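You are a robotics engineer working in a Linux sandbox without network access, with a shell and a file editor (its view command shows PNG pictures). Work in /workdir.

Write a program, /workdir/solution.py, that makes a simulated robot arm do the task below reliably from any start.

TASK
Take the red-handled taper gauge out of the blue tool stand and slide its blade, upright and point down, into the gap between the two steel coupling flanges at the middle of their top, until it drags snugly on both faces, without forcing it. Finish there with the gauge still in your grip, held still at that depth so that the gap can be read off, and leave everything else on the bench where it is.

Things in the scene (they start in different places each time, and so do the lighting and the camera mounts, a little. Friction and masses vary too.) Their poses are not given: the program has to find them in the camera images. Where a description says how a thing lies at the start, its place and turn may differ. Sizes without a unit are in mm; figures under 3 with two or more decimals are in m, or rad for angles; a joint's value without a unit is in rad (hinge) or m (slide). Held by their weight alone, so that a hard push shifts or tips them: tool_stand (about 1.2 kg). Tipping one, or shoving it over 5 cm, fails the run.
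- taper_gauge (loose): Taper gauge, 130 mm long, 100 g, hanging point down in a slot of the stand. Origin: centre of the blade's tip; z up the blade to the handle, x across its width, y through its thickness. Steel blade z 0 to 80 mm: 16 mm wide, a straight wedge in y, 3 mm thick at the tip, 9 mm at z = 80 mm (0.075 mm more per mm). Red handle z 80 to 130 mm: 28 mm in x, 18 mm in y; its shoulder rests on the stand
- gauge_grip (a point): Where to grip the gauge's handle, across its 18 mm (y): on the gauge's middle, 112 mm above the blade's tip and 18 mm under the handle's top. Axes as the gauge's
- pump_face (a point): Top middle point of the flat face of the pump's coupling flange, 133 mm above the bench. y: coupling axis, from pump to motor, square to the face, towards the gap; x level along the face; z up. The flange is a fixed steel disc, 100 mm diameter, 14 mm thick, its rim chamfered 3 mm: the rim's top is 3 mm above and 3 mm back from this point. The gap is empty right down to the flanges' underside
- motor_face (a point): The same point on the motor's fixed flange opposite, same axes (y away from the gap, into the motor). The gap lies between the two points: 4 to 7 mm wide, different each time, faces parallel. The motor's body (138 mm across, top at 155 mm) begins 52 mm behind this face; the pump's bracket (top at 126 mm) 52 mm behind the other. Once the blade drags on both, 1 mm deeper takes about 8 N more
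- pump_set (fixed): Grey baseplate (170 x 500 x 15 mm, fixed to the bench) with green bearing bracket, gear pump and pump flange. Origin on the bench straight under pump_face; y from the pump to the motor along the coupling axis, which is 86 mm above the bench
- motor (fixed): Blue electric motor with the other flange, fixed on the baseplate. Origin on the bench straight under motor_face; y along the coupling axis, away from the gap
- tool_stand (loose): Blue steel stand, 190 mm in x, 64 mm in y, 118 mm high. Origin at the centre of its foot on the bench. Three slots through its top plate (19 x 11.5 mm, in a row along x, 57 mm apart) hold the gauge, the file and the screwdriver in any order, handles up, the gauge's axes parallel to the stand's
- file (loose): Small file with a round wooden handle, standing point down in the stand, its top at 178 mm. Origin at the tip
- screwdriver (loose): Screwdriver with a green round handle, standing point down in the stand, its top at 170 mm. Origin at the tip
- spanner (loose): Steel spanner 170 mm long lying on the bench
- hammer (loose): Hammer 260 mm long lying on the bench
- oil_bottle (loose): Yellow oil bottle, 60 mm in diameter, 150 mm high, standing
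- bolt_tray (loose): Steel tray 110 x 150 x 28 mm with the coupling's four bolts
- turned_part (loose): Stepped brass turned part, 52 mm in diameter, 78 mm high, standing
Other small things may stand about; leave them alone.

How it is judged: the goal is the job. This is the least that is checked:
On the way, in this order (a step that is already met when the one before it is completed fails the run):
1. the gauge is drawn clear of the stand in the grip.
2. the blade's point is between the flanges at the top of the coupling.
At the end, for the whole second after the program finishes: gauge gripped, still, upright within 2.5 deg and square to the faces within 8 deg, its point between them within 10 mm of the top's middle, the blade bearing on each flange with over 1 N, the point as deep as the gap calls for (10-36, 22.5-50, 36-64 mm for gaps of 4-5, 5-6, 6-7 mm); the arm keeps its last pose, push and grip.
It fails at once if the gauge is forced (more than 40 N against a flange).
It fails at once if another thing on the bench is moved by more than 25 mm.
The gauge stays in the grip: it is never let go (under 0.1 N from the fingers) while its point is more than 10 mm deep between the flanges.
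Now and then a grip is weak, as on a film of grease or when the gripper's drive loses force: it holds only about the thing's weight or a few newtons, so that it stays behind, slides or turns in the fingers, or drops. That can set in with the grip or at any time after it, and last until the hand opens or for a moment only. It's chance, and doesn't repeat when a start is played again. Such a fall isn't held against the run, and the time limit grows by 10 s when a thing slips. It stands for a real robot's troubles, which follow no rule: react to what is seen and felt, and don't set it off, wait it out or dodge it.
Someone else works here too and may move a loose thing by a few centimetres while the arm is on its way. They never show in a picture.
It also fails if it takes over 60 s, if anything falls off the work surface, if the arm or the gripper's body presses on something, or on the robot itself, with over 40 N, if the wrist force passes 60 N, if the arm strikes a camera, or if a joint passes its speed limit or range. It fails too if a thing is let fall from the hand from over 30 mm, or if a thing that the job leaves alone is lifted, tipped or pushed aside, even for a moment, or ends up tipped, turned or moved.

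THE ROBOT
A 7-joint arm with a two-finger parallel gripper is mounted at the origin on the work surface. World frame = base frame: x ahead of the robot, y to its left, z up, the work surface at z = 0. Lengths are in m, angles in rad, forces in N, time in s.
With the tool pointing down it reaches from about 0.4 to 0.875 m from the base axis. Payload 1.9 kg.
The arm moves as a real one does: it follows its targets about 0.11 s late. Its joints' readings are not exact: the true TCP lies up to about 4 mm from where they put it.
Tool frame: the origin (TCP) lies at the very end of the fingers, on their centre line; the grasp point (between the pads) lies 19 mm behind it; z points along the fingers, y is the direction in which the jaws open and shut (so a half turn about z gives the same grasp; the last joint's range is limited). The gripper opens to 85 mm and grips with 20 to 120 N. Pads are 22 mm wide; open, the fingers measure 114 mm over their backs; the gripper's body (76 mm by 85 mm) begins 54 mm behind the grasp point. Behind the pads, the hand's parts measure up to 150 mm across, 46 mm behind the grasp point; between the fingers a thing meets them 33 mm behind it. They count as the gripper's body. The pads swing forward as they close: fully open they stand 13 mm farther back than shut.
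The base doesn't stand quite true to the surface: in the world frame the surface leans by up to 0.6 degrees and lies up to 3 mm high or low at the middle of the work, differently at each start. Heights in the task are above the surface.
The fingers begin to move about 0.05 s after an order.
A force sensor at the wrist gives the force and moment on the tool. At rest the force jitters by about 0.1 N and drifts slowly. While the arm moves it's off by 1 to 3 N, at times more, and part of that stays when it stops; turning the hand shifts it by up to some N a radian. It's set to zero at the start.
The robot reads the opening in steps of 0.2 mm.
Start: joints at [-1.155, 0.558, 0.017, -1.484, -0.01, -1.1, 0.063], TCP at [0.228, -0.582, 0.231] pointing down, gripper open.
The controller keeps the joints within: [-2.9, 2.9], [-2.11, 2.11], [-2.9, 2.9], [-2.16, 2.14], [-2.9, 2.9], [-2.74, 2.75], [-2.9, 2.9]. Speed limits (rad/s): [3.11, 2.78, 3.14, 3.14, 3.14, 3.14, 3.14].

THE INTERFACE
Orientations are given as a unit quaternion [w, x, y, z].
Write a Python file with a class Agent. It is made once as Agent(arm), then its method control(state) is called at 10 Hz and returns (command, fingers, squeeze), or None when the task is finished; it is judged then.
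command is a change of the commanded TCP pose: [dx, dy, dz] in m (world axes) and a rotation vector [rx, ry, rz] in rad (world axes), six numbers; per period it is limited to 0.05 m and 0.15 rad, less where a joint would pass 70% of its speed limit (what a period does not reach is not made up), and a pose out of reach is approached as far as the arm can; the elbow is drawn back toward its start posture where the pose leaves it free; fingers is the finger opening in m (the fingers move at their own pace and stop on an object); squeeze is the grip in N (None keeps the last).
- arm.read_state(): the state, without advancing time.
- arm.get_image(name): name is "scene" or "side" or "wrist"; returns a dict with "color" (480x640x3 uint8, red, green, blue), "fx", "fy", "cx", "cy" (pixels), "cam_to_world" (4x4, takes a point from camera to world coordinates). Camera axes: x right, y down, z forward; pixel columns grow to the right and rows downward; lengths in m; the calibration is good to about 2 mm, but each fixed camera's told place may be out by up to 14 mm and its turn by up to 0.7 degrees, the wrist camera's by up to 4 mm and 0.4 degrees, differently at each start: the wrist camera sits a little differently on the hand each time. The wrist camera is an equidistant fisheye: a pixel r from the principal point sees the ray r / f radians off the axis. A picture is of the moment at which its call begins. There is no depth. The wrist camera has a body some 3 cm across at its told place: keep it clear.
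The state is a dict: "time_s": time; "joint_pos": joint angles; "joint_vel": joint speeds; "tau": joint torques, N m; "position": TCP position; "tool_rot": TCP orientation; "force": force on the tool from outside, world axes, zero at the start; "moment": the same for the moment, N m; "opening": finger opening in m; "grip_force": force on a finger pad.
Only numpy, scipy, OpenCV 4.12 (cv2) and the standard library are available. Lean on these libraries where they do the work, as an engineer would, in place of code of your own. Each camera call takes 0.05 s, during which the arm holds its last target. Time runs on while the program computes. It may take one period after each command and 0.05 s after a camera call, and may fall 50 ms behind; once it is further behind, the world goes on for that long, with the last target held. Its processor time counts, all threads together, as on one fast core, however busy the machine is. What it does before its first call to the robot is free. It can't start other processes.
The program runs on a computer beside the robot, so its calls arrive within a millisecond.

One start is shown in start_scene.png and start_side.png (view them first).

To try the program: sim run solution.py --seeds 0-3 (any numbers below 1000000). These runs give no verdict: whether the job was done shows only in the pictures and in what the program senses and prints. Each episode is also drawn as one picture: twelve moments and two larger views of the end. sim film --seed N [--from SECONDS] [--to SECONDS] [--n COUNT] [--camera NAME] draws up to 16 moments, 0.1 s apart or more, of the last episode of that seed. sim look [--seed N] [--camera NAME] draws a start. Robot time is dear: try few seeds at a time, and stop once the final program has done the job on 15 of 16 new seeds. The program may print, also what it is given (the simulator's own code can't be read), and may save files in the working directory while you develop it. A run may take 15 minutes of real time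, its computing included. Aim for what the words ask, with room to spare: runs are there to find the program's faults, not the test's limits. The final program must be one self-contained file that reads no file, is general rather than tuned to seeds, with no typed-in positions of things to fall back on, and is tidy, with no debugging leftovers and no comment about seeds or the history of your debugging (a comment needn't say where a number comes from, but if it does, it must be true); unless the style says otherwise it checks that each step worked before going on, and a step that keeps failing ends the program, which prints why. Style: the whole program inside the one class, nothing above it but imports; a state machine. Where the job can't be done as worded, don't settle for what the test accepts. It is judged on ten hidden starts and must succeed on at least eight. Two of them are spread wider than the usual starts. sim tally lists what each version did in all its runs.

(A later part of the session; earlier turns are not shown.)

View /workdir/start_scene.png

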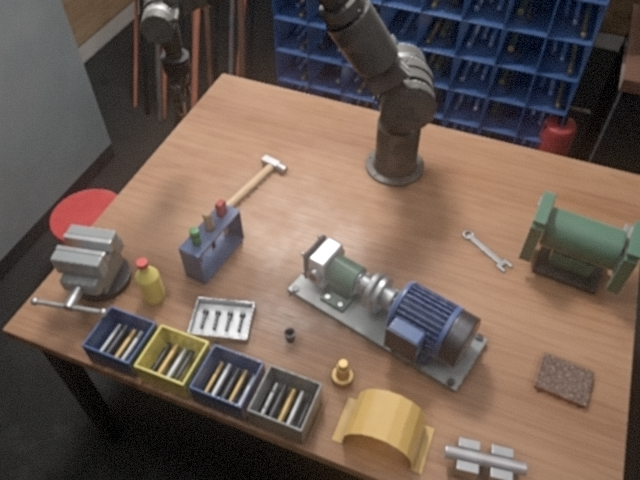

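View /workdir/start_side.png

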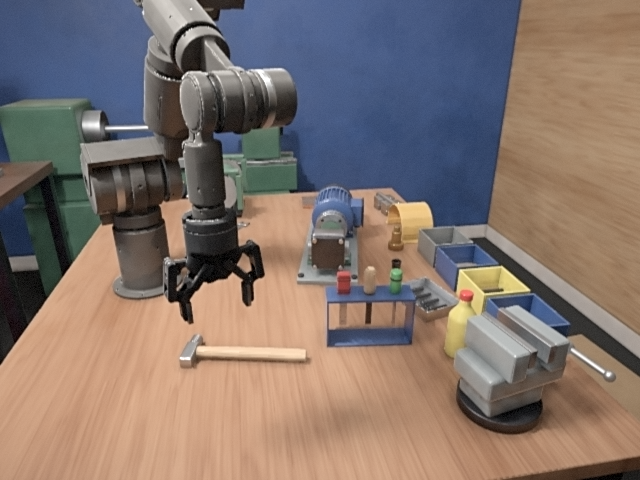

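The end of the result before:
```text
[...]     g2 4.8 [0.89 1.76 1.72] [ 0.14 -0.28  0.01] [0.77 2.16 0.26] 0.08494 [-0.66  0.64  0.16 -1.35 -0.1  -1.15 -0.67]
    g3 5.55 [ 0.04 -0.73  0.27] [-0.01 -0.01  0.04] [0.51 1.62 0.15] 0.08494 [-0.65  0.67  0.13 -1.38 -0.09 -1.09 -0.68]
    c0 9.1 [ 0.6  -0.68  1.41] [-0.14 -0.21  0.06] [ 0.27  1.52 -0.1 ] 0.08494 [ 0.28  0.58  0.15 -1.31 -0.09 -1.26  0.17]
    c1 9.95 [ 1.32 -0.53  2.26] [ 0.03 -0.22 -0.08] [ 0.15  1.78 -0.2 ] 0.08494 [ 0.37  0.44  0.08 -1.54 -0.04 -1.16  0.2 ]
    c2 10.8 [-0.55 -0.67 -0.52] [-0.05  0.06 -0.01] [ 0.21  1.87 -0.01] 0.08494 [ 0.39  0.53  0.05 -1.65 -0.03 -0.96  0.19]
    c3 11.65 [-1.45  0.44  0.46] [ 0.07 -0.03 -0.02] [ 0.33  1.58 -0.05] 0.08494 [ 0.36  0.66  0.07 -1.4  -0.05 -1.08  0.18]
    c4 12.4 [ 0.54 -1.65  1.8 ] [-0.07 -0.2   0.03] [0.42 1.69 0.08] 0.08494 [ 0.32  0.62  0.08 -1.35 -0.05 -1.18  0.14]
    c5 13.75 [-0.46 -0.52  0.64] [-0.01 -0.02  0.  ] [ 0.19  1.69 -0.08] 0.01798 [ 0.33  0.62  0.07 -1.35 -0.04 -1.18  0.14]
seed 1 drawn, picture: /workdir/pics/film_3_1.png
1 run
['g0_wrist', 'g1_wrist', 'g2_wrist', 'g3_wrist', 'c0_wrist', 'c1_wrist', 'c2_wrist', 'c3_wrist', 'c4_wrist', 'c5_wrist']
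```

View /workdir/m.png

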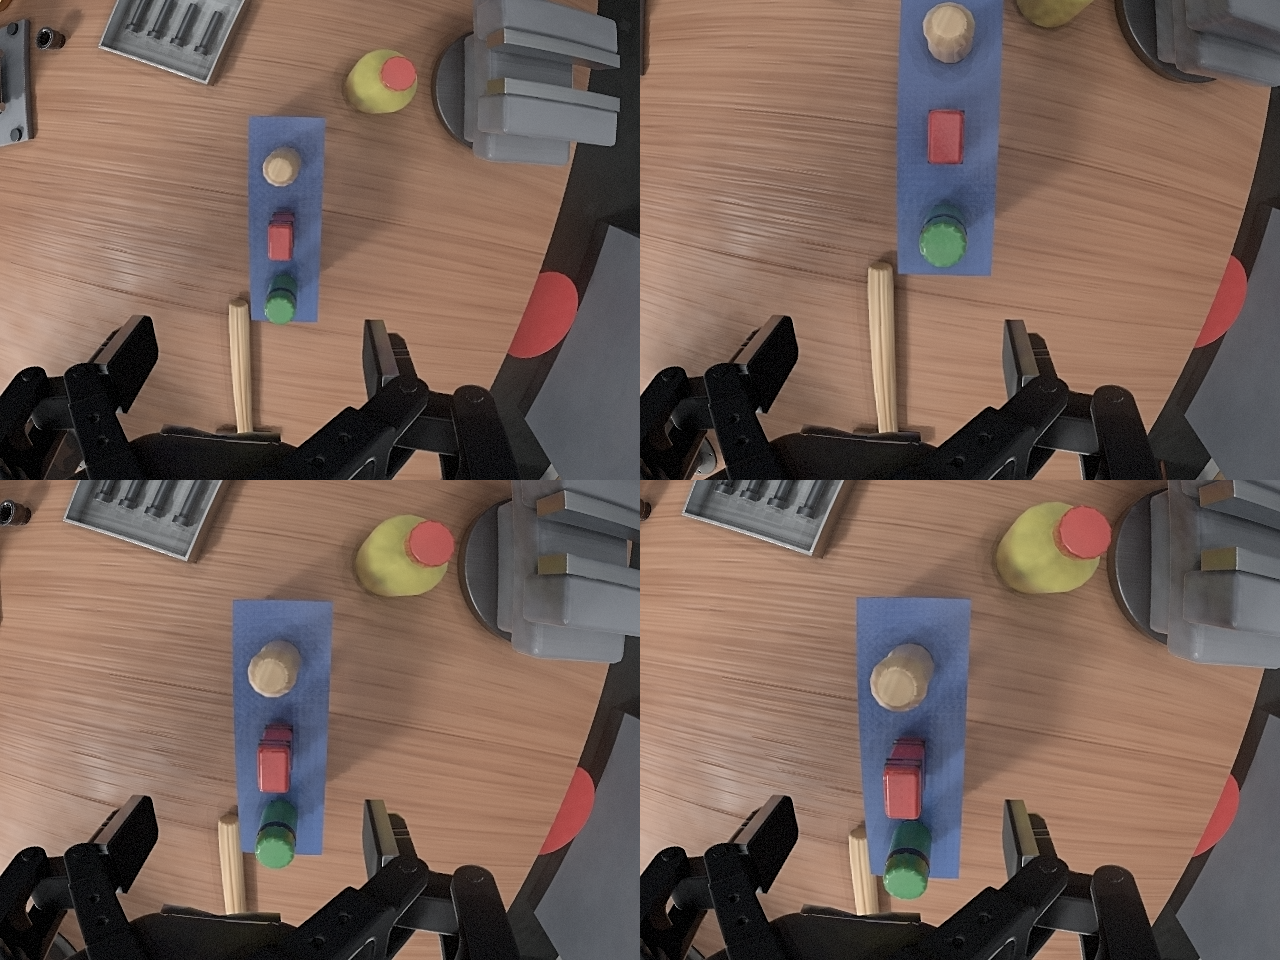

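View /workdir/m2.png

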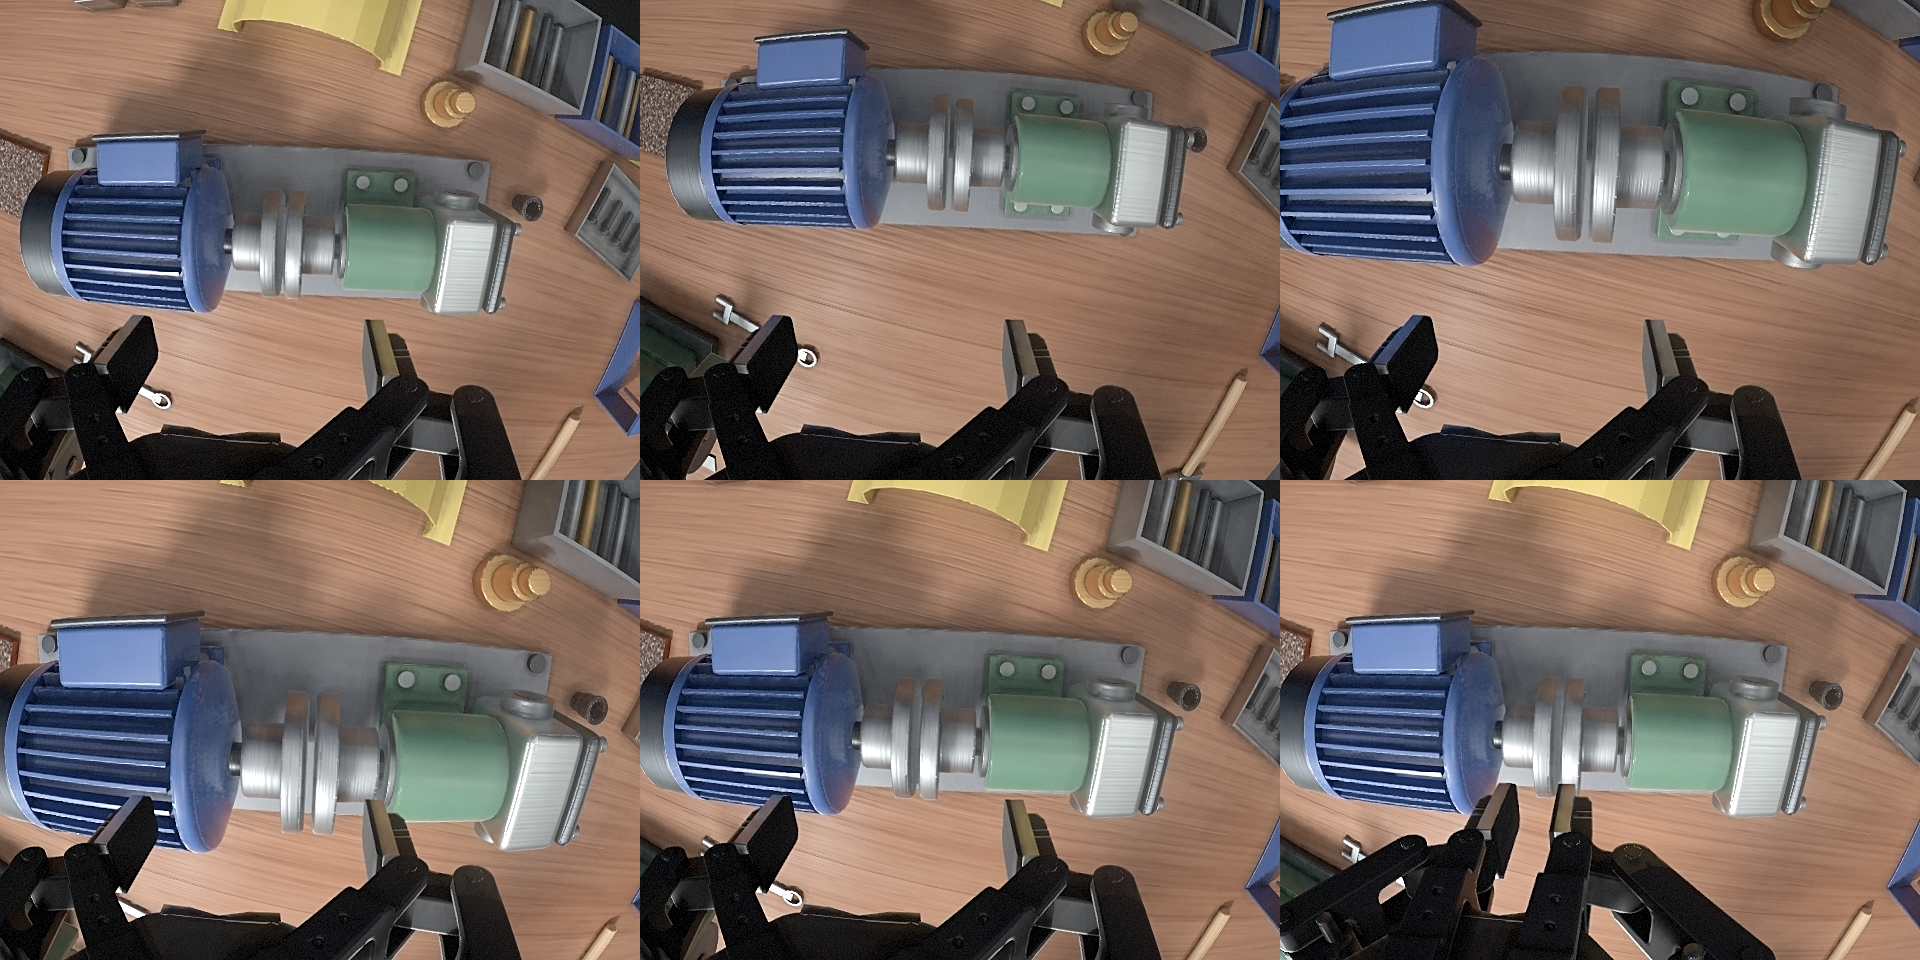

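```bash
cd /workdir; python3 -c "
import pickle,cv2,numpy as np
np.set_printoptions(precision=2,suppress=True,linewidth=150)
l,ims=pickle.load(open('d/e1.pkl','rb'))
c=lambda k,x,y:cv2.resize(ims[k]['color'][y-90:y+90,x-80:x+80,::-1],None,fx=4,fy=4,interpolation=cv2.INTER_CUBIC)
cv2.imwrite('m.png',np.hstack([c('c2_wrist',310,165),c('c3_wrist',310,280),c('c4_wrist',280,260)]))
for i in range(1,len(l)):
  st,p=l[i]
  if 28<i<56 or i>105: print(round(st['time_s'],2),(st['position']-l[i-1][1])*1e3,(p-l[i-1][1])*1e3,st['force'],st['opening'])
"
```

View /workdir/m.png

```text
2.9 [-0.26 -1.22  1.46] [-6.35  0.61 -5.93] [ 0.28  1.86 -0.18] 0.08494
3.05 [ 5.67 -1.41  6.95] [-15.88   1.53 -14.81] [-0.09  2.14  0.13] 0.08494
3.15 [18.28 -3.91 14.64] [-20.64   1.98 -19.26] [1.8  1.13 1.64] 0.08494
3.25 [25.17 -2.74 17.88] [-20.64   1.98 -19.26] [ 1.53  2.74 -1.01] 0.08494
3.35 [27.57 -1.03 19.6 ] [-15.88   1.53 -14.81] [-0.76  0.67 -0.49] 0.08494
3.45 [23.45 -0.52 17.03] [-6.35  0.61 -5.93] [-0.18  2.17  0.71] 0.08494
3.55 [13.63  0.22  9.1 ] [0. 0. 0.] [-0.9   2.24 -1.49] 0.08494
3.65 [5.69 0.76 2.11] [0. 0. 0.] [-0.03  1.84 -1.55] 0.08494
3.75 [ 2.87 -0.06  0.53] [0. 0. 0.] [ 1.26  1.95 -0.3 ] 0.08494
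3.85 [ 0.99 -1.51  0.62] [0. 0. 0.] [ 0.72  2.17 -0.46] 0.08494
3.95 [-0.69 -2.66  0.84] [13.4  -1.29  0.  ] [ 0.07  1.37 -0.48] 0.08494
4.1 [-13.59  -0.05   0.92] [29.47 -2.83  0.  ] [-1.66  2.24 -0.65] 0.08494
4.2 [-31.32   2.77   3.39] [29.47 -2.83  0.  ] [-1.38  1.72  0.24] 0.08494
4.3 [-35.41   2.     4.49] [13.4  -1.29  0.  ] [ 1.32  1.88 -0.  ] 0.08494
4.4 [-21.34   1.32   1.66] [0. 0. 0.] [1.43 2.08 1.8 ] 0.08494
4.5 [-6.31  1.34 -1.75] [0. 0. 0.] [1.92 2.36 0.33] 0.08494
4.6 [-2.89  1.01 -1.  ] [0. 0. 0.] [0.95 1.49 0.33] 0.08494
4.7 [-0.85  1.18  0.67] [0. 0. 0.] [ 0.51  1.17 -0.32] 0.08494
4.8 [0.89 1.76 1.72] [ 0.    0.   -7.78] [0.77 2.16 0.26] 0.08494
4.95 [0.3  0.45 9.71] [  0.     0.   -14.44] [0.07 1.21 0.26] 0.08494
5.05 [ 2.53 -2.44 19.34] [ 0.    0.   -7.78] [-0.03  1.15  1.18] 0.08494
5.15 [ 2.72 -3.35 14.05] [0. 0. 0.] [0.67 1.08 0.34] 0.08494
5.25 [ 0.28 -2.3   2.67] [0. 0. 0.] [ 0.14  2.26 -2.23] 0.08494
5.35 [ 0.07 -1.44  0.3 ] [0. 0. 0.] [0.33 1.53 0.01] 0.08494
5.45 [ 0.19 -1.06  0.28] [0. 0. 0.] [ 0.41  1.56 -0.01] 0.08494
5.55 [ 0.04 -0.73  0.27] [ 0.    0.   15.56] [0.51 1.62 0.15] 0.08494
5.8 [ -0.37  -0.01 -15.13] [ 0.    0.   28.89] [ 1.57  1.12 -0.85] 0.08494
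11.05 [-28.95  -6.97   3.3 ] [27.56  7.38  0.  ] [-2.6   1.42  1.63] 0.08494
11.15 [-32.26  -6.35   4.39] [12.53  3.36  0.  ] [ 0.5   2.03 -0.37] 0.08494
11.25 [-19.91  -2.35   1.37] [0. 0. 0.] [2.5  2.77 0.93] 0.08494
11.35 [-6.93  1.04 -2.15] [0. 0. 0.] [ 1.87  3.24 -0.49] 0.08494
11.45 [-3.78  0.87 -1.45] [0. 0. 0.] [0.53 1.42 0.23] 0.08494
11.55 [-2.43  0.76 -0.29] [0. 0. 0.] [0.47 1.72 0.25] 0.08494
11.65 [-1.45  0.44  0.46] [ 1.54 -5.76 12.96] [ 0.33  1.58 -0.05] 0.08494
11.8 [ -2.48   4.55 -11.05] [  2.87 -10.7   24.07] [ 0.37  2.62 -0.96] 0.08494
11.9 [ -4.42   9.56 -25.24] [ 1.54 -5.76 12.96] [-0.21  3.07  0.29] 0.08494
12.0 [ -2.26   6.29 -17.16] [0. 0. 0.] [ 2.06  0.24 -0.26] 0.08494
12.1 [ 0.84 -0.24 -1.25] [0. 0. 0.] [ 1.85  2.09 -0.02] 0.08494
12.2 [ 0.95 -1.47  1.78] [0. 0. 0.] [ 0.33  2.37 -0.29] 0.08494
12.3 [ 0.63 -1.64  1.8 ] [0. 0. 0.] [0.47 2.05 0.17] 0.08494
12.4 [ 0.54 -1.65  1.8 ] [0. 0. 0.] [0.42 1.69 0.08] 0.08494
12.65 [ 0.51 -1.68  1.8 ] [0. 0. 0.] [0.4  2.   0.24] 0.079515
12.75 [ 0.92 -1.15  2.23] [0. 0. 0.] [-0.02  1.32  0.53] 0.065875
12.85 [ 0.97 -0.52  2.34] [0. 0. 0.] [0.61 1.83 0.35] 0.05115
12.95 [0.58 0.08 1.63] [0. 0. 0.] [0.36 2.13 0.52] 0.03565
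13.05 [ 0.42 -0.26  1.14] [0. 0. 0.] [0.19 1.71 0.15] 0.01984
13.15 [ 0.25 -0.26  0.95] [0. 0. 0.] [0.23 1.77 0.1 ] 0.01798
13.25 [ 0.12 -0.17  0.91] [0. 0. 0.] [0.47 1.83 0.15] 0.01798
13.35 [ 0.04 -0.2   0.88] [0. 0. 0.] [0.58 1.93 0.17] 0.01798
13.45 [-0.02 -0.27  0.82] [0. 0. 0.] [0.47 1.43 0.06] 0.01798
13.55 [-0.08 -0.32  0.75] [0. 0. 0.] [0.49 1.79 0.03] 0.01798
13.65 [-0.25 -0.42  0.69] [0. 0. 0.] [ 0.72  1.84 -0.03] 0.01798
```

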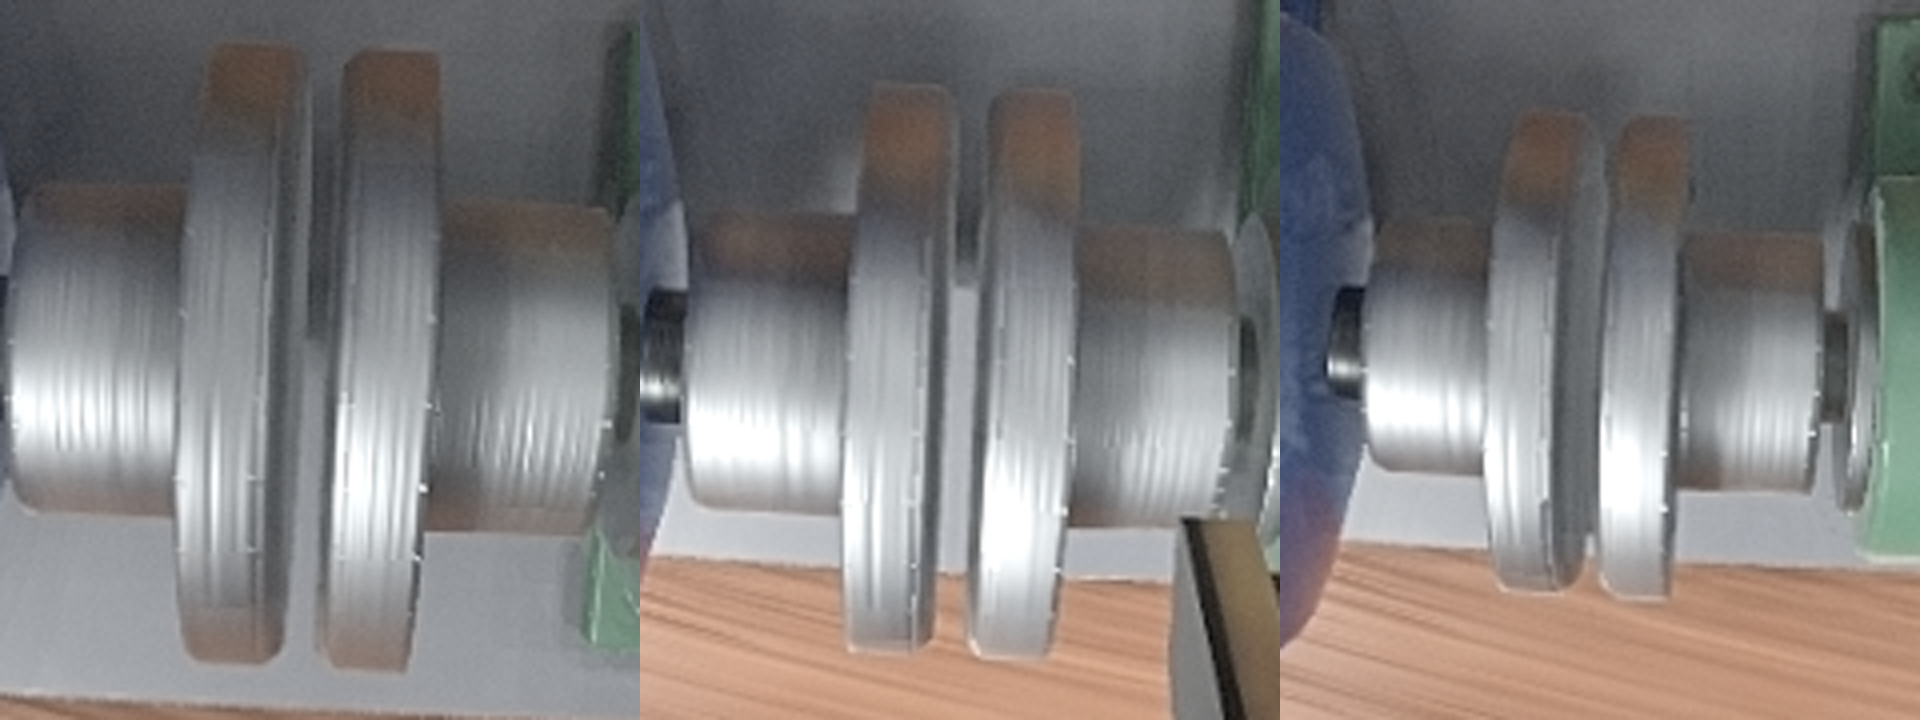

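```bash
cd /workdir; cat > u.py <<'E'
import cv2,numpy as np,pickle
from scipy.spatial.transform import Rotation as R
np.set_printoptions(precision=3,suppress=True,linewidth=170)
def proj(im,P,fish=True):
    T=im['cam_to_world']; c=(P-T[:3,3])@T[:3,:3]
    if fish:
        r=np.hypot(c[...,0],c[...,1])+1e-12; k=np.arctan2(r,c[...,2])/r
    else: k=1/c[...,2]
    return np.stack([im['fx']*c[...,0]*k+im['cx'],im['fy']*c[...,1]*k+im['cy']],-1)
def rect(im,o,yaw,z,xr,yr,s):
    X,Y=np.meshgrid(np.arange(*xr,s),np.arange(*yr,s),indexing='ij')
    c,sn=np.cos(yaw),np.sin(yaw)
    P=np.stack([o[0]+c*X-sn*Y,o[1]+sn*X+c*Y,0*X+z],-1)
    r=cv2.remap(im['color'],proj(im,P).astype(np.float32),None,cv2.INTER_CUBIC)[...,::-1].copy()
    return r
def toolT(st):
    q=st['tool_rot']; T=np.eye(4); T[:3,:3]=R.from_quat([*q[1:],q[0]]).as_matrix(); T[:3,3]=st['position']; return T
E
python3 -c "
from u import *
l,ims=pickle.load(open('d/e1.pkl','rb'))
o=(.635,.21);y=np.radians(15)
out=[rect(ims[k+'_wrist'],o,y,z,(-.12,.12),(-.3,.33),.0005) for k,z in (('c1',.015),('c0',.015),('c1',.086),('c2',.086))]
cv2.imwrite('m.png',np.vstack(out))
"
```

View /workdir/m.png

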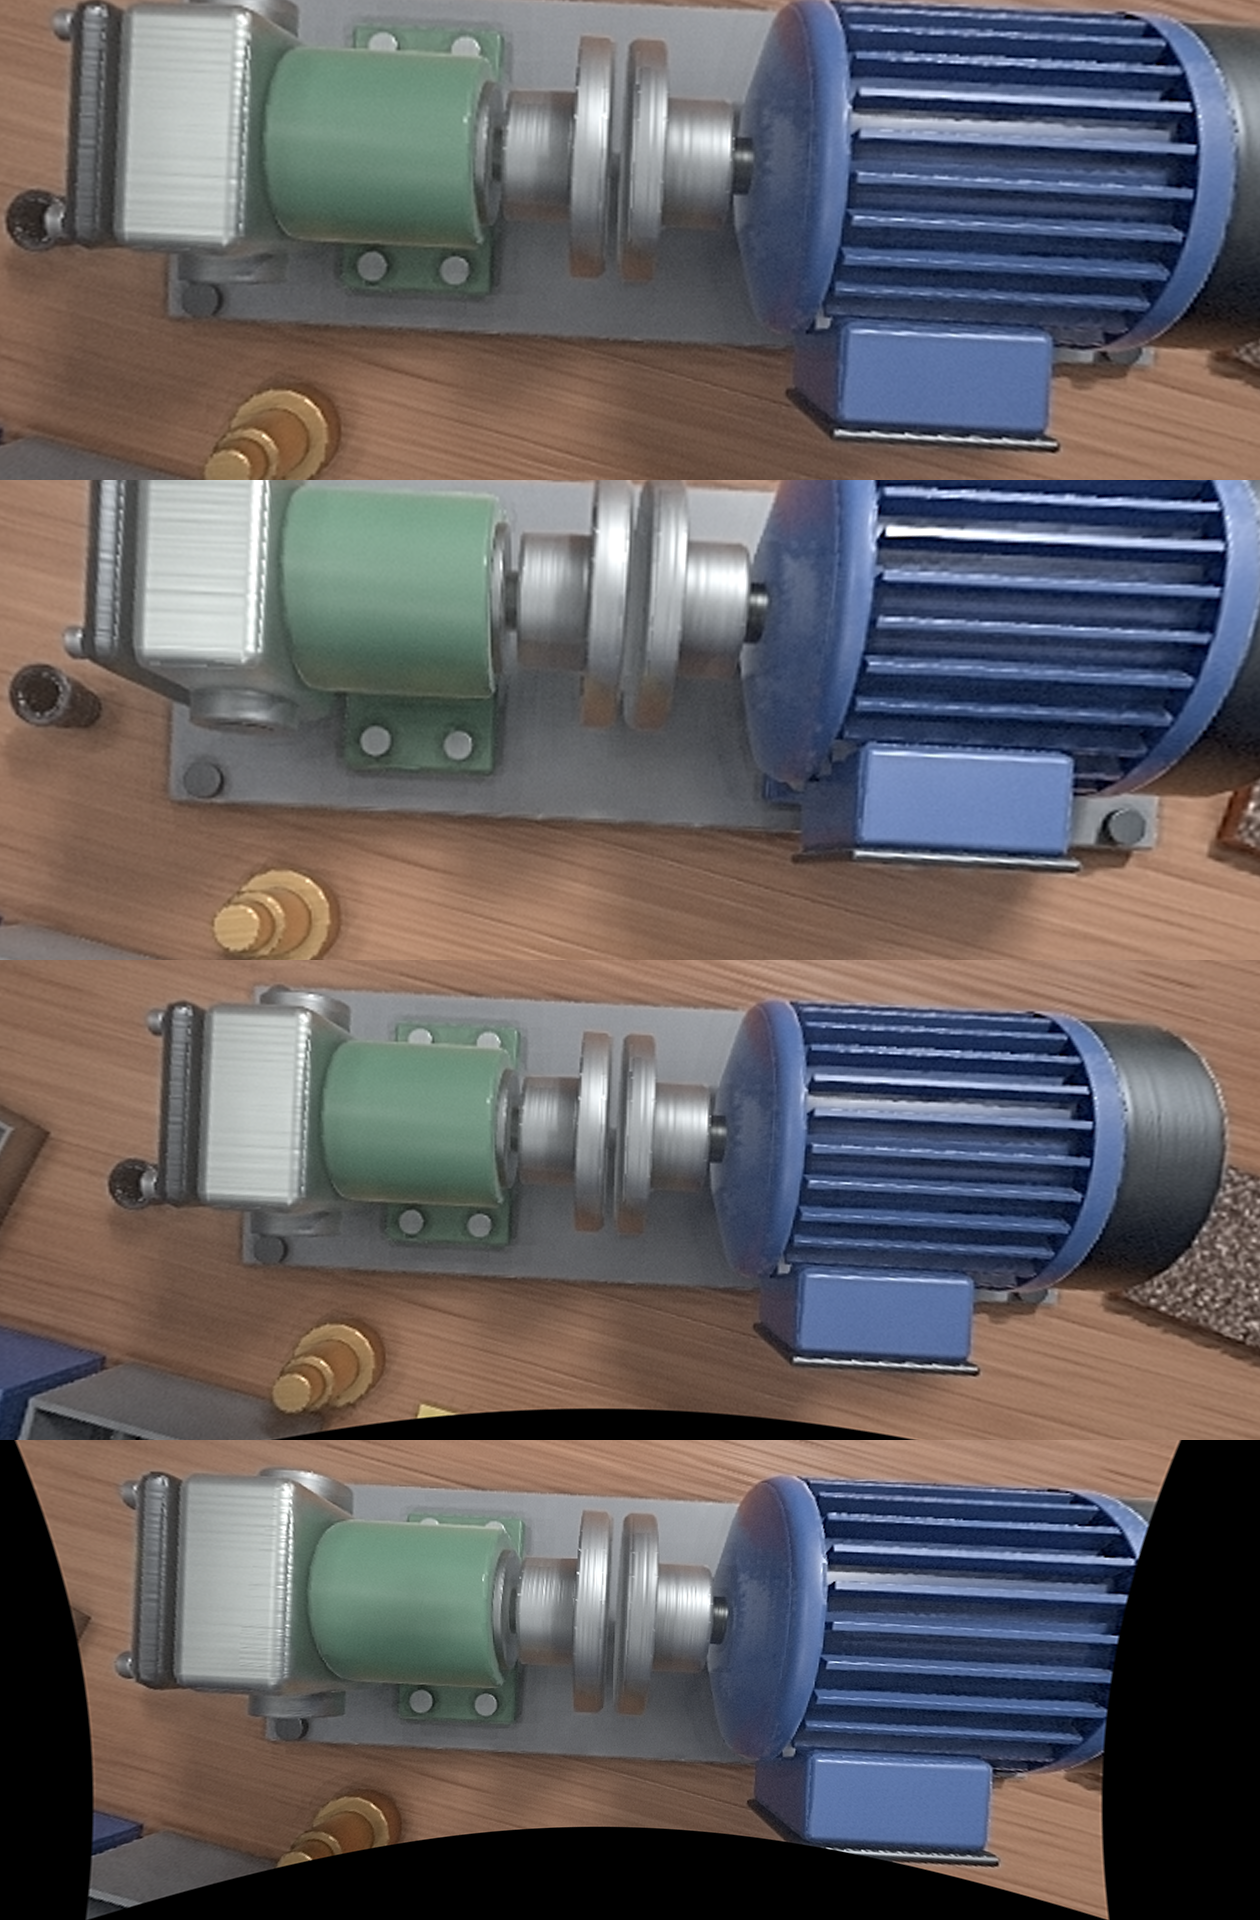

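```bash
cd /workdir; for s in $(seq 0 23); do p=$(sim look --seed $s --camera wrist | awk '{print $2}'); mv $p looks/wrist_$s.png; done; python3 -c "
from u import *
d=pickle.load(open('d/start_0.pkl','rb')); im=d['wrist']; T=toolT(d['st'])
out=[]
for i in range(8):
    b=cv2.imread(f'looks/wrist_{i}.png'); b=cv2.resize(b,None,fx=4,fy=4,interpolation=cv2.INTER_CUBIC)
    for y in (-.0427,.0427):
        P=np.array([[.011,y,-.05],[.011,y,-.013],[-.011,y,-.013],[-.011,y,-.05]])@T[:3,:3].T+T[:3,3]
        cv2.polylines(b,[((proj(im,P)+.5)*4-.5).round().astype(np.int32)],False,(0,255,0),1)
    out.append(np.hstack([b[1180:1680,420:700],b[1180:1680,1420:1640]]))
cv2.imwrite('m.png',np.vstack([np.hstack(out[:4]),np.hstack(out[4:])]))
"
```

View /workdir/m.png

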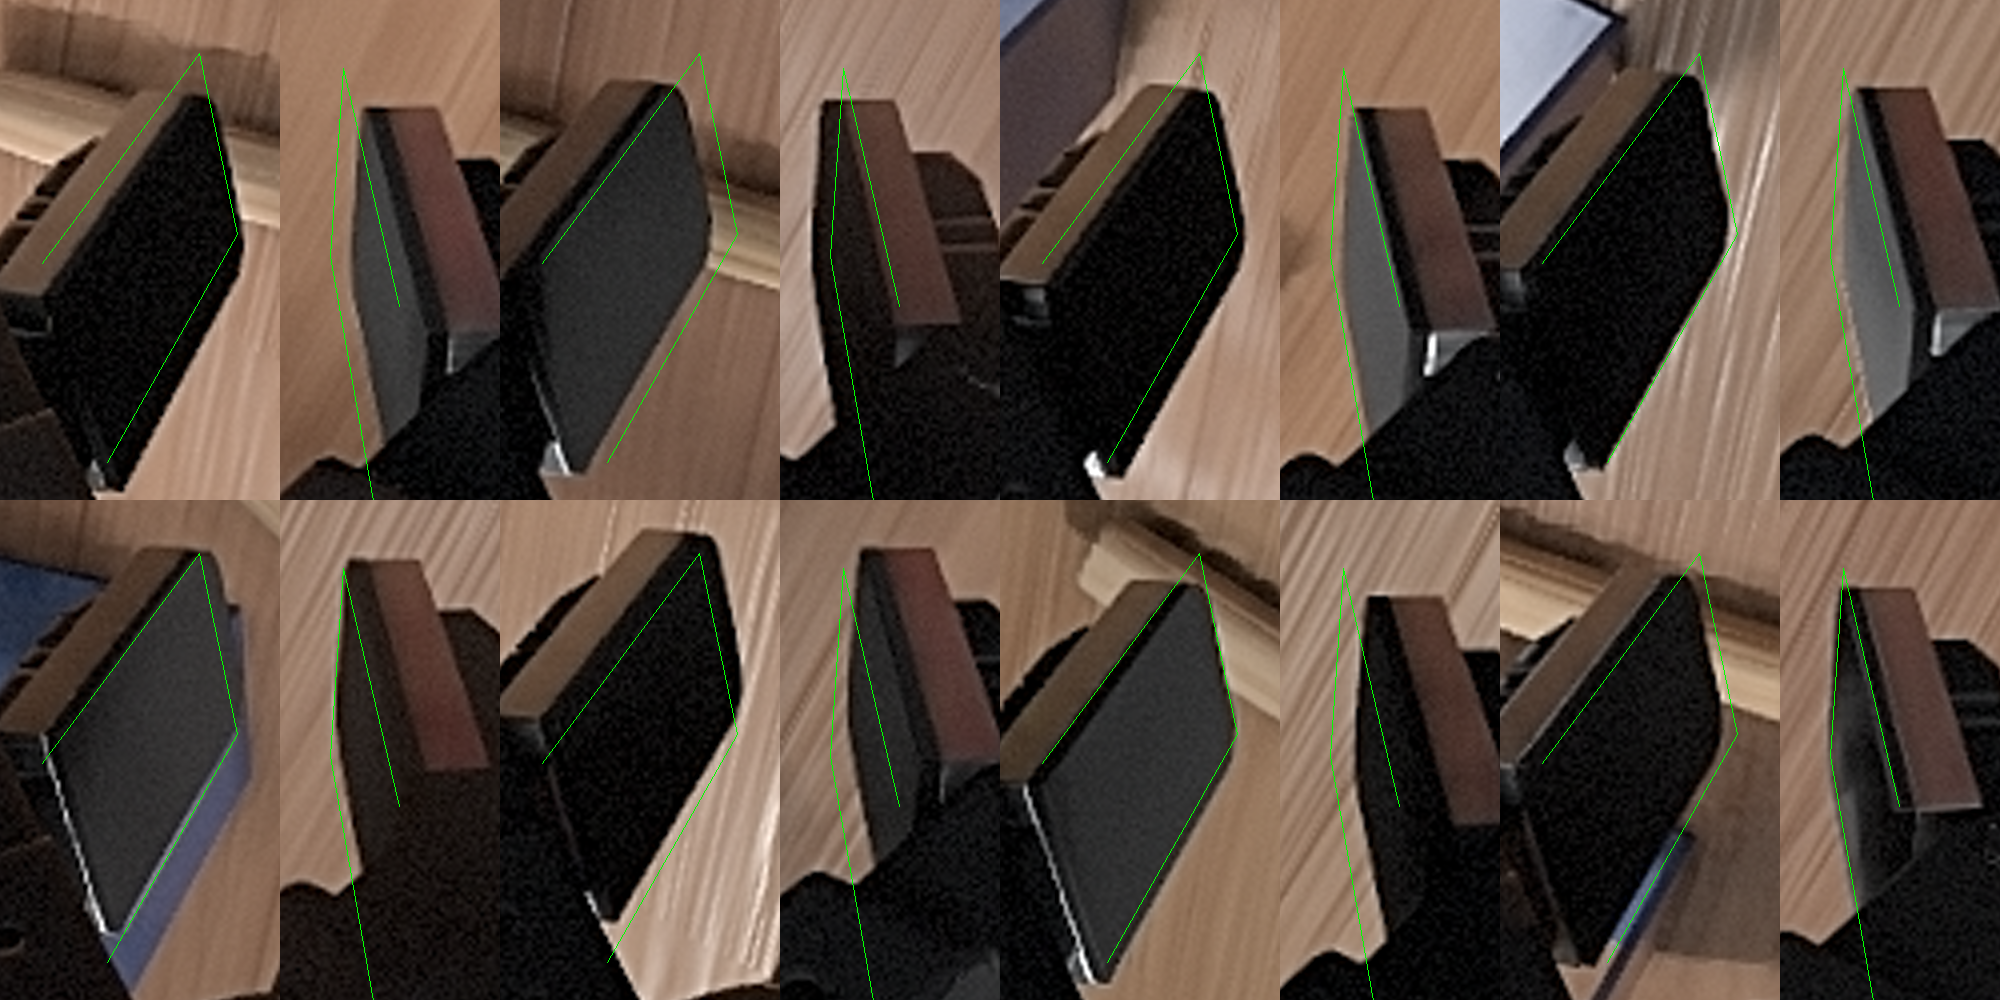

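```bash
cd /workdir; cat > per.py <<'E'
import cv2
import numpy as np
from scipy.ndimage import gaussian_filter1d, map_coordinates
from scipy.optimize import least_squares
from scipy.spatial.transform import Rotation


class Agent:
    STAND_TOP = 0.118
    HANDLE = np.array([0.028, 0.018, 0.050])
    AXIS_HEIGHT = 0.086

    @staticmethod
    def frame(origin, yaw=0.0, pitch=0.0):
        pose = np.eye(4)
        pose[:3, :3] = Rotation.from_euler("ZY", [yaw, pitch]).as_matrix()
        pose[:3, 3] = origin
        return pose

    @staticmethod
    def apply(pose, points):
        return np.asarray(points) @ pose[:3, :3].T + pose[:3, 3]

    @staticmethod
    def project(view, points):
        pose = view["cam_to_world"]
        p = (points - pose[:3, 3]) @ pose[:3, :3]
        if view["fisheye"]:
            r = np.hypot(p[..., 0], p[..., 1]) + 1e-12
            scale = np.arctan2(r, p[..., 2]) / r
        else:
            scale = 1.0 / np.maximum(p[..., 2], 1e-3)
        return p[..., :2] * scale[..., None] * [view["fx"], view["fy"]] + [view["cx"], view["cy"]]

    @staticmethod
    def back_project(view, pixel, height):
        uv = (np.asarray(pixel) - [view["cx"], view["cy"]]) / [view["fx"], view["fy"]]
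        angle = np.linalg.norm(uv)
        ray = np.r_[uv * np.sinc(angle / np.pi), np.cos(angle)] if view["fisheye"] else np.r_[uv, 1.0]
        pose = view["cam_to_world"]
        ray = pose[:3, :3] @ ray
        return pose[:3, 3] + ray * (height - pose[2, 3]) / min(ray[2], -1e-3)

    @staticmethod
    def sample(image, pixels):
        flat = pixels.reshape(-1, pixels.shape[-2], 2).astype(np.float32)
        values = cv2.remap(image, flat, None, cv2.INTER_LINEAR, borderMode=cv2.BORDER_REPLICATE)
        return values.reshape(pixels.shape[:-1] + image.shape[2:])

    @staticmethod
    def tint(lab, colour):
        a, b = lab[..., 1], lab[..., 2]
        if colour == "red":
            return np.clip((a - 0.7 * np.abs(b) - 4) / 10, 0, 1) * (b > -8)
        if colour == "green":
            return np.clip((-a - 1.5) / 6, 0, 1) * (b < 14 - 0.8 * a)
        if colour == "blue":
            return np.clip((-b - 2) / 8, 0, 1)
        return np.clip((b - 1.5 * a - 12) / 10, 0, 1) * (b > 22)

    @staticmethod
    def line(start, end, pieces=1):
        """An edge as `pieces` short runs of points."""
        return np.linspace(start, end, 8 * pieces).reshape(pieces, 8, 3)

    def fit_edges(self, view, image, model, guess, spread, floor, signed=False):
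        """Fit model(x) -> runs of edge points to the image's edges."""
        x, spread = np.array(guess, float), np.array(spread, float)
        origin = x.copy()
        free = np.flatnonzero(spread)
        for share in (1.0, 0.25):
            pixels = self.project(view, model(x))
            along = np.gradient(pixels, axis=1)
            normal = along[..., ::-1] * [-1, 1] / (np.linalg.norm(along, axis=-1, keepdims=True) + 1e-9)
            slopes = np.stack([((self.project(view, model(x + 0.01 * spread[i] * np.eye(len(x))[i])) - pixels)
                                * normal).sum(-1).mean(-1) * 100 for i in free], axis=1)
            reach = int(min(share * np.abs(slopes).sum(1).max(), 60)) + 4
            offsets = np.arange(-reach, reach + 0.1, 0.5)
            profile = self.sample(image, pixels[:, :, None] + offsets[:, None] * normal[:, :, None]).mean(1)
            change = gaussian_filter1d(profile, 1.6, axis=1, order=1) * 2
            strength = np.maximum(change, 0) if signed else np.linalg.norm(np.atleast_3d(change), axis=-1)
            strength *= ((pixels > 2) & (pixels < [637, 477])).all(axis=(1, 2))[:, None]
            vote = strength / (strength + 2 * floor)
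            counts = np.clip(share * np.abs(slopes).max(0), 1, (40000 ** (1 / len(free)) - 1) / 2).astype(int)
            grid = np.stack(np.meshgrid(*[np.linspace(-share, share, 2 * n + 1) for n in counts]), -1).reshape(-1, len(free))
            rows = np.arange(len(vote))
            index = np.clip(np.rint(2 * (grid @ slopes.T + reach)).astype(int), 0, len(offsets) - 1)
            step = grid[vote[rows, index].sum(1).argmax()]
            near = np.abs(offsets - (slopes @ step)[:, None]) <= 2.0
            peak = np.clip((strength * near).argmax(1), 1, len(offsets) - 2)
            before, top, after = (strength[rows, peak + k] for k in (-1, 0, 1))
            found = (top >= np.maximum(before, after)) & (top > floor)
            seen = offsets[peak] + 0.25 * (after - before) / np.maximum(2 * top - before - after, 1e-6)
            weight = found * np.sqrt(vote[rows, peak])
            moved = (x - origin)[free] / spread[free]
            step = least_squares(lambda d: np.r_[weight * (slopes @ d - seen), 0.3 * (moved + d)], step,
                                 loss="soft_l1", f_scale=0.4, max_nfev=15).x
            x[free] += step * spread[free]
        return x, found & (np.abs(slopes @ step - seen) < 1.2)

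    def pad_edges(self):
        runs = []
        for side in (-1, 1):
            y, z = side * 0.0427, -0.013
            edges = [self.line([0.011, y + side * 0.006, z], [0.011, y + side * 0.001, z]),
                     self.line([0.008, y, z], [-0.009, y, z], 3),
                     self.line([-0.011, y, z - 0.003], [-0.011, y, z - 0.021], 3)]
            runs += [e[:, ::-side] for e in edges]
        return np.concatenate(runs)
E
cat > t1.py <<'E'
from u import *
from per import Agent
import time
A=Agent()
d=pickle.load(open('d/start_0.pkl','rb')); T=toolT(d['st'])
out=[];xs=[]
for i in range(24):
    b=cv2.imread(f'looks/wrist_{i}.png'); v=dict(d['wrist'],fisheye=True)
    lab=cv2.cvtColor(b.astype(np.float32)/255,cv2.COLOR_BGR2Lab)
    E=A.pad_edges(); m=lambda x:A.apply(T,E+x)
    t=time.time()
    x,ok=A.fit_edges(v,np.log(lab[...,0]+10),m,[0,0,0],[.006,.006,.006],.05,True)
    print(i,x*1e3,ok.mean().round(2),time.time()-t); xs.append(x)
    b=cv2.resize(b,None,fx=4,fy=4,interpolation=cv2.INTER_CUBIC)
    for r,o in zip(m(x),ok): cv2.polylines(b,[((proj(v,r)+.5)*4-.5).round().astype(np.int32)],False,(0,255,0) if o else (0,0,255),1)
    out.append(np.hstack([b[1180:1680,420:700],b[1180:1680,1420:1640]]))
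print(np.mean(xs,0)*1e3,np.std(xs,0)*1e3)
cv2.imwrite('m.png',np.vstack([np.hstack(out[:4]),np.hstack(out[4:8])]))
E
python3 t1.py
```

View /workdir/m.png

```text
0 [-1.965 -0.084 -1.498] 0.29 0.015901803970336914
1 [7.236 3.151 3.415] 0.29 0.008112907409667969
2 [3.351 7.306 1.136] 0.21 0.008787155151367188
3 [2.53  0.115 1.842] 0.29 0.006542682647705078
4 [1.675 1.688 2.942] 0.43 0.0060160160064697266
5 [ 6.255  1.836 -2.178] 0.57 0.006215572357177734
6 [ 3.942  2.177 -6.228] 0.5 0.007833003997802734
7 [5.444 5.68  2.4  ] 0.21 0.007100105285644531
8 [ 0.458  1.143 -7.436] 0.36 0.008175849914550781
9 [0.034 0.159 0.106] 0.29 0.006948947906494141
10 [ 1.466 -1.221 -2.677] 0.64 0.007245302200317383
11 [ 1.203  2.337 -2.418] 0.36 0.007667064666748047
12 [ 0.454 -2.571 -0.983] 0.14 0.007382869720458984
13 [-0.281  0.343 -0.032] 0.43 0.006135702133178711
14 [-3.663 -2.097  2.481] 0.36 0.006681680679321289
15 [ 0.943 -4.993 -1.711] 0.29 0.006628274917602539
16 [7.281 3.221 3.431] 0.29 0.006934165954589844
17 [-3.21   2.301  0.   ] 0.14 0.007168292999267578
18 [-2.388  2.316 -2.338] 0.5 0.006895542144775391
19 [ 2.849 -0.968 -3.797] 0.43 0.008218765258789062
20 [ 3.471  1.153 -5.382] 0.57 0.0071141719818115234
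21 [5.123 7.714 1.994] 0.21 0.007199525833129883
22 [ 5.693  4.23  -7.931] 0.36 0.007152080535888672
23 [0.511 2.275 0.   ] 0.07 0.006849765777587891
[ 2.017  1.551 -1.036] [3.094 2.88  3.27 ]
```

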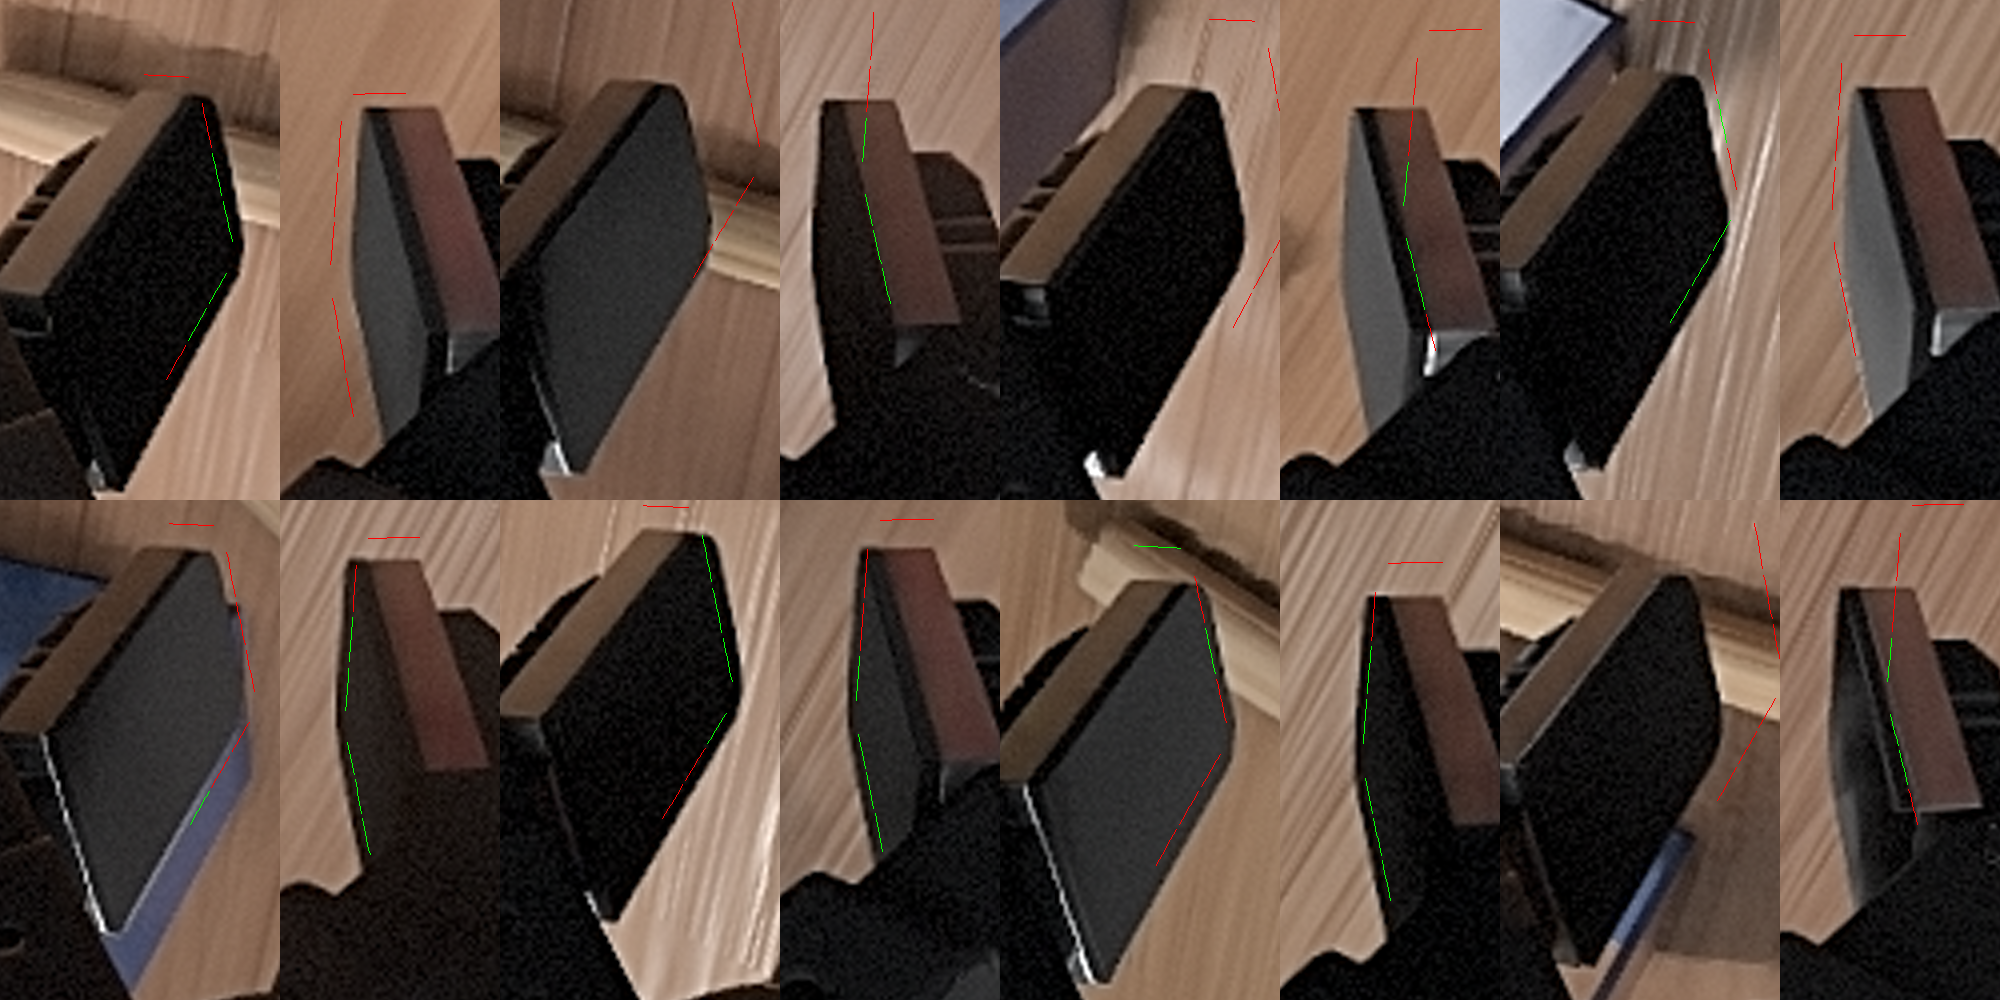

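```bash
cd /workdir; sed -i 's/e\[:, ::-side\]/e[:, ::side]/' per.py; python3 t1.py
```

View /workdir/m.png

```text
0 [-1.142  1.815 -2.128] 0.86 0.009609699249267578
1 [-0.491 -2.069 -1.12 ] 0.86 0.006365299224853516
2 [-1.804  0.979  0.164] 0.79 0.006105899810791016
3 [ 1.58   0.793 -2.66 ] 0.79 0.006089448928833008
4 [1.699 0.675 3.285] 0.79 0.0068645477294921875
5 [3.938 1.465 1.306] 0.86 0.006330013275146484
6 [ 1.05   1.821 -3.448] 0.86 0.006622791290283203
7 [ 0.701 -0.495 -1.558] 0.93 0.006804466247558594
8 [ 0.325 -0.844 -1.248] 0.86 0.006671428680419922
9 [ 0.979  2.122 -1.271] 0.86 0.00641942024230957
10 [-1.176 -1.869  1.052] 0.86 0.006162166595458984
11 [-2.085  1.688  0.967] 0.86 0.006812095642089844
12 [ 2.437  0.18  -3.026] 0.86 0.007031679153442383
13 [ 1.154  2.518 -1.854] 0.93 0.006387233734130859
14 [-0.63   1.427 -1.224] 0.86 0.006714344024658203
15 [ 4.594 -0.927 -6.903] 0.57 0.0065653324127197266
16 [-0.964 -0.149 -2.335] 0.86 0.006628274917602539
17 [ 3.714 -0.197 -2.703] 0.86 0.0068895816802978516
18 [-0.925  1.083 -3.368] 0.86 0.0068721771240234375
19 [ 0.323 -1.531 -0.467] 0.86 0.006331205368041992
20 [ 1.182  0.748 -2.176] 0.86 0.007113456726074219
21 [ 4.42   2.124 -4.088] 0.86 0.006715536117553711
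22 [-0.704  1.076  0.763] 0.86 0.0065190792083740234
23 [ 0.418  0.843 -3.644] 0.86 0.0069425106048583984
[ 0.775  0.553 -1.57 ] [1.89  1.28  2.113]
```

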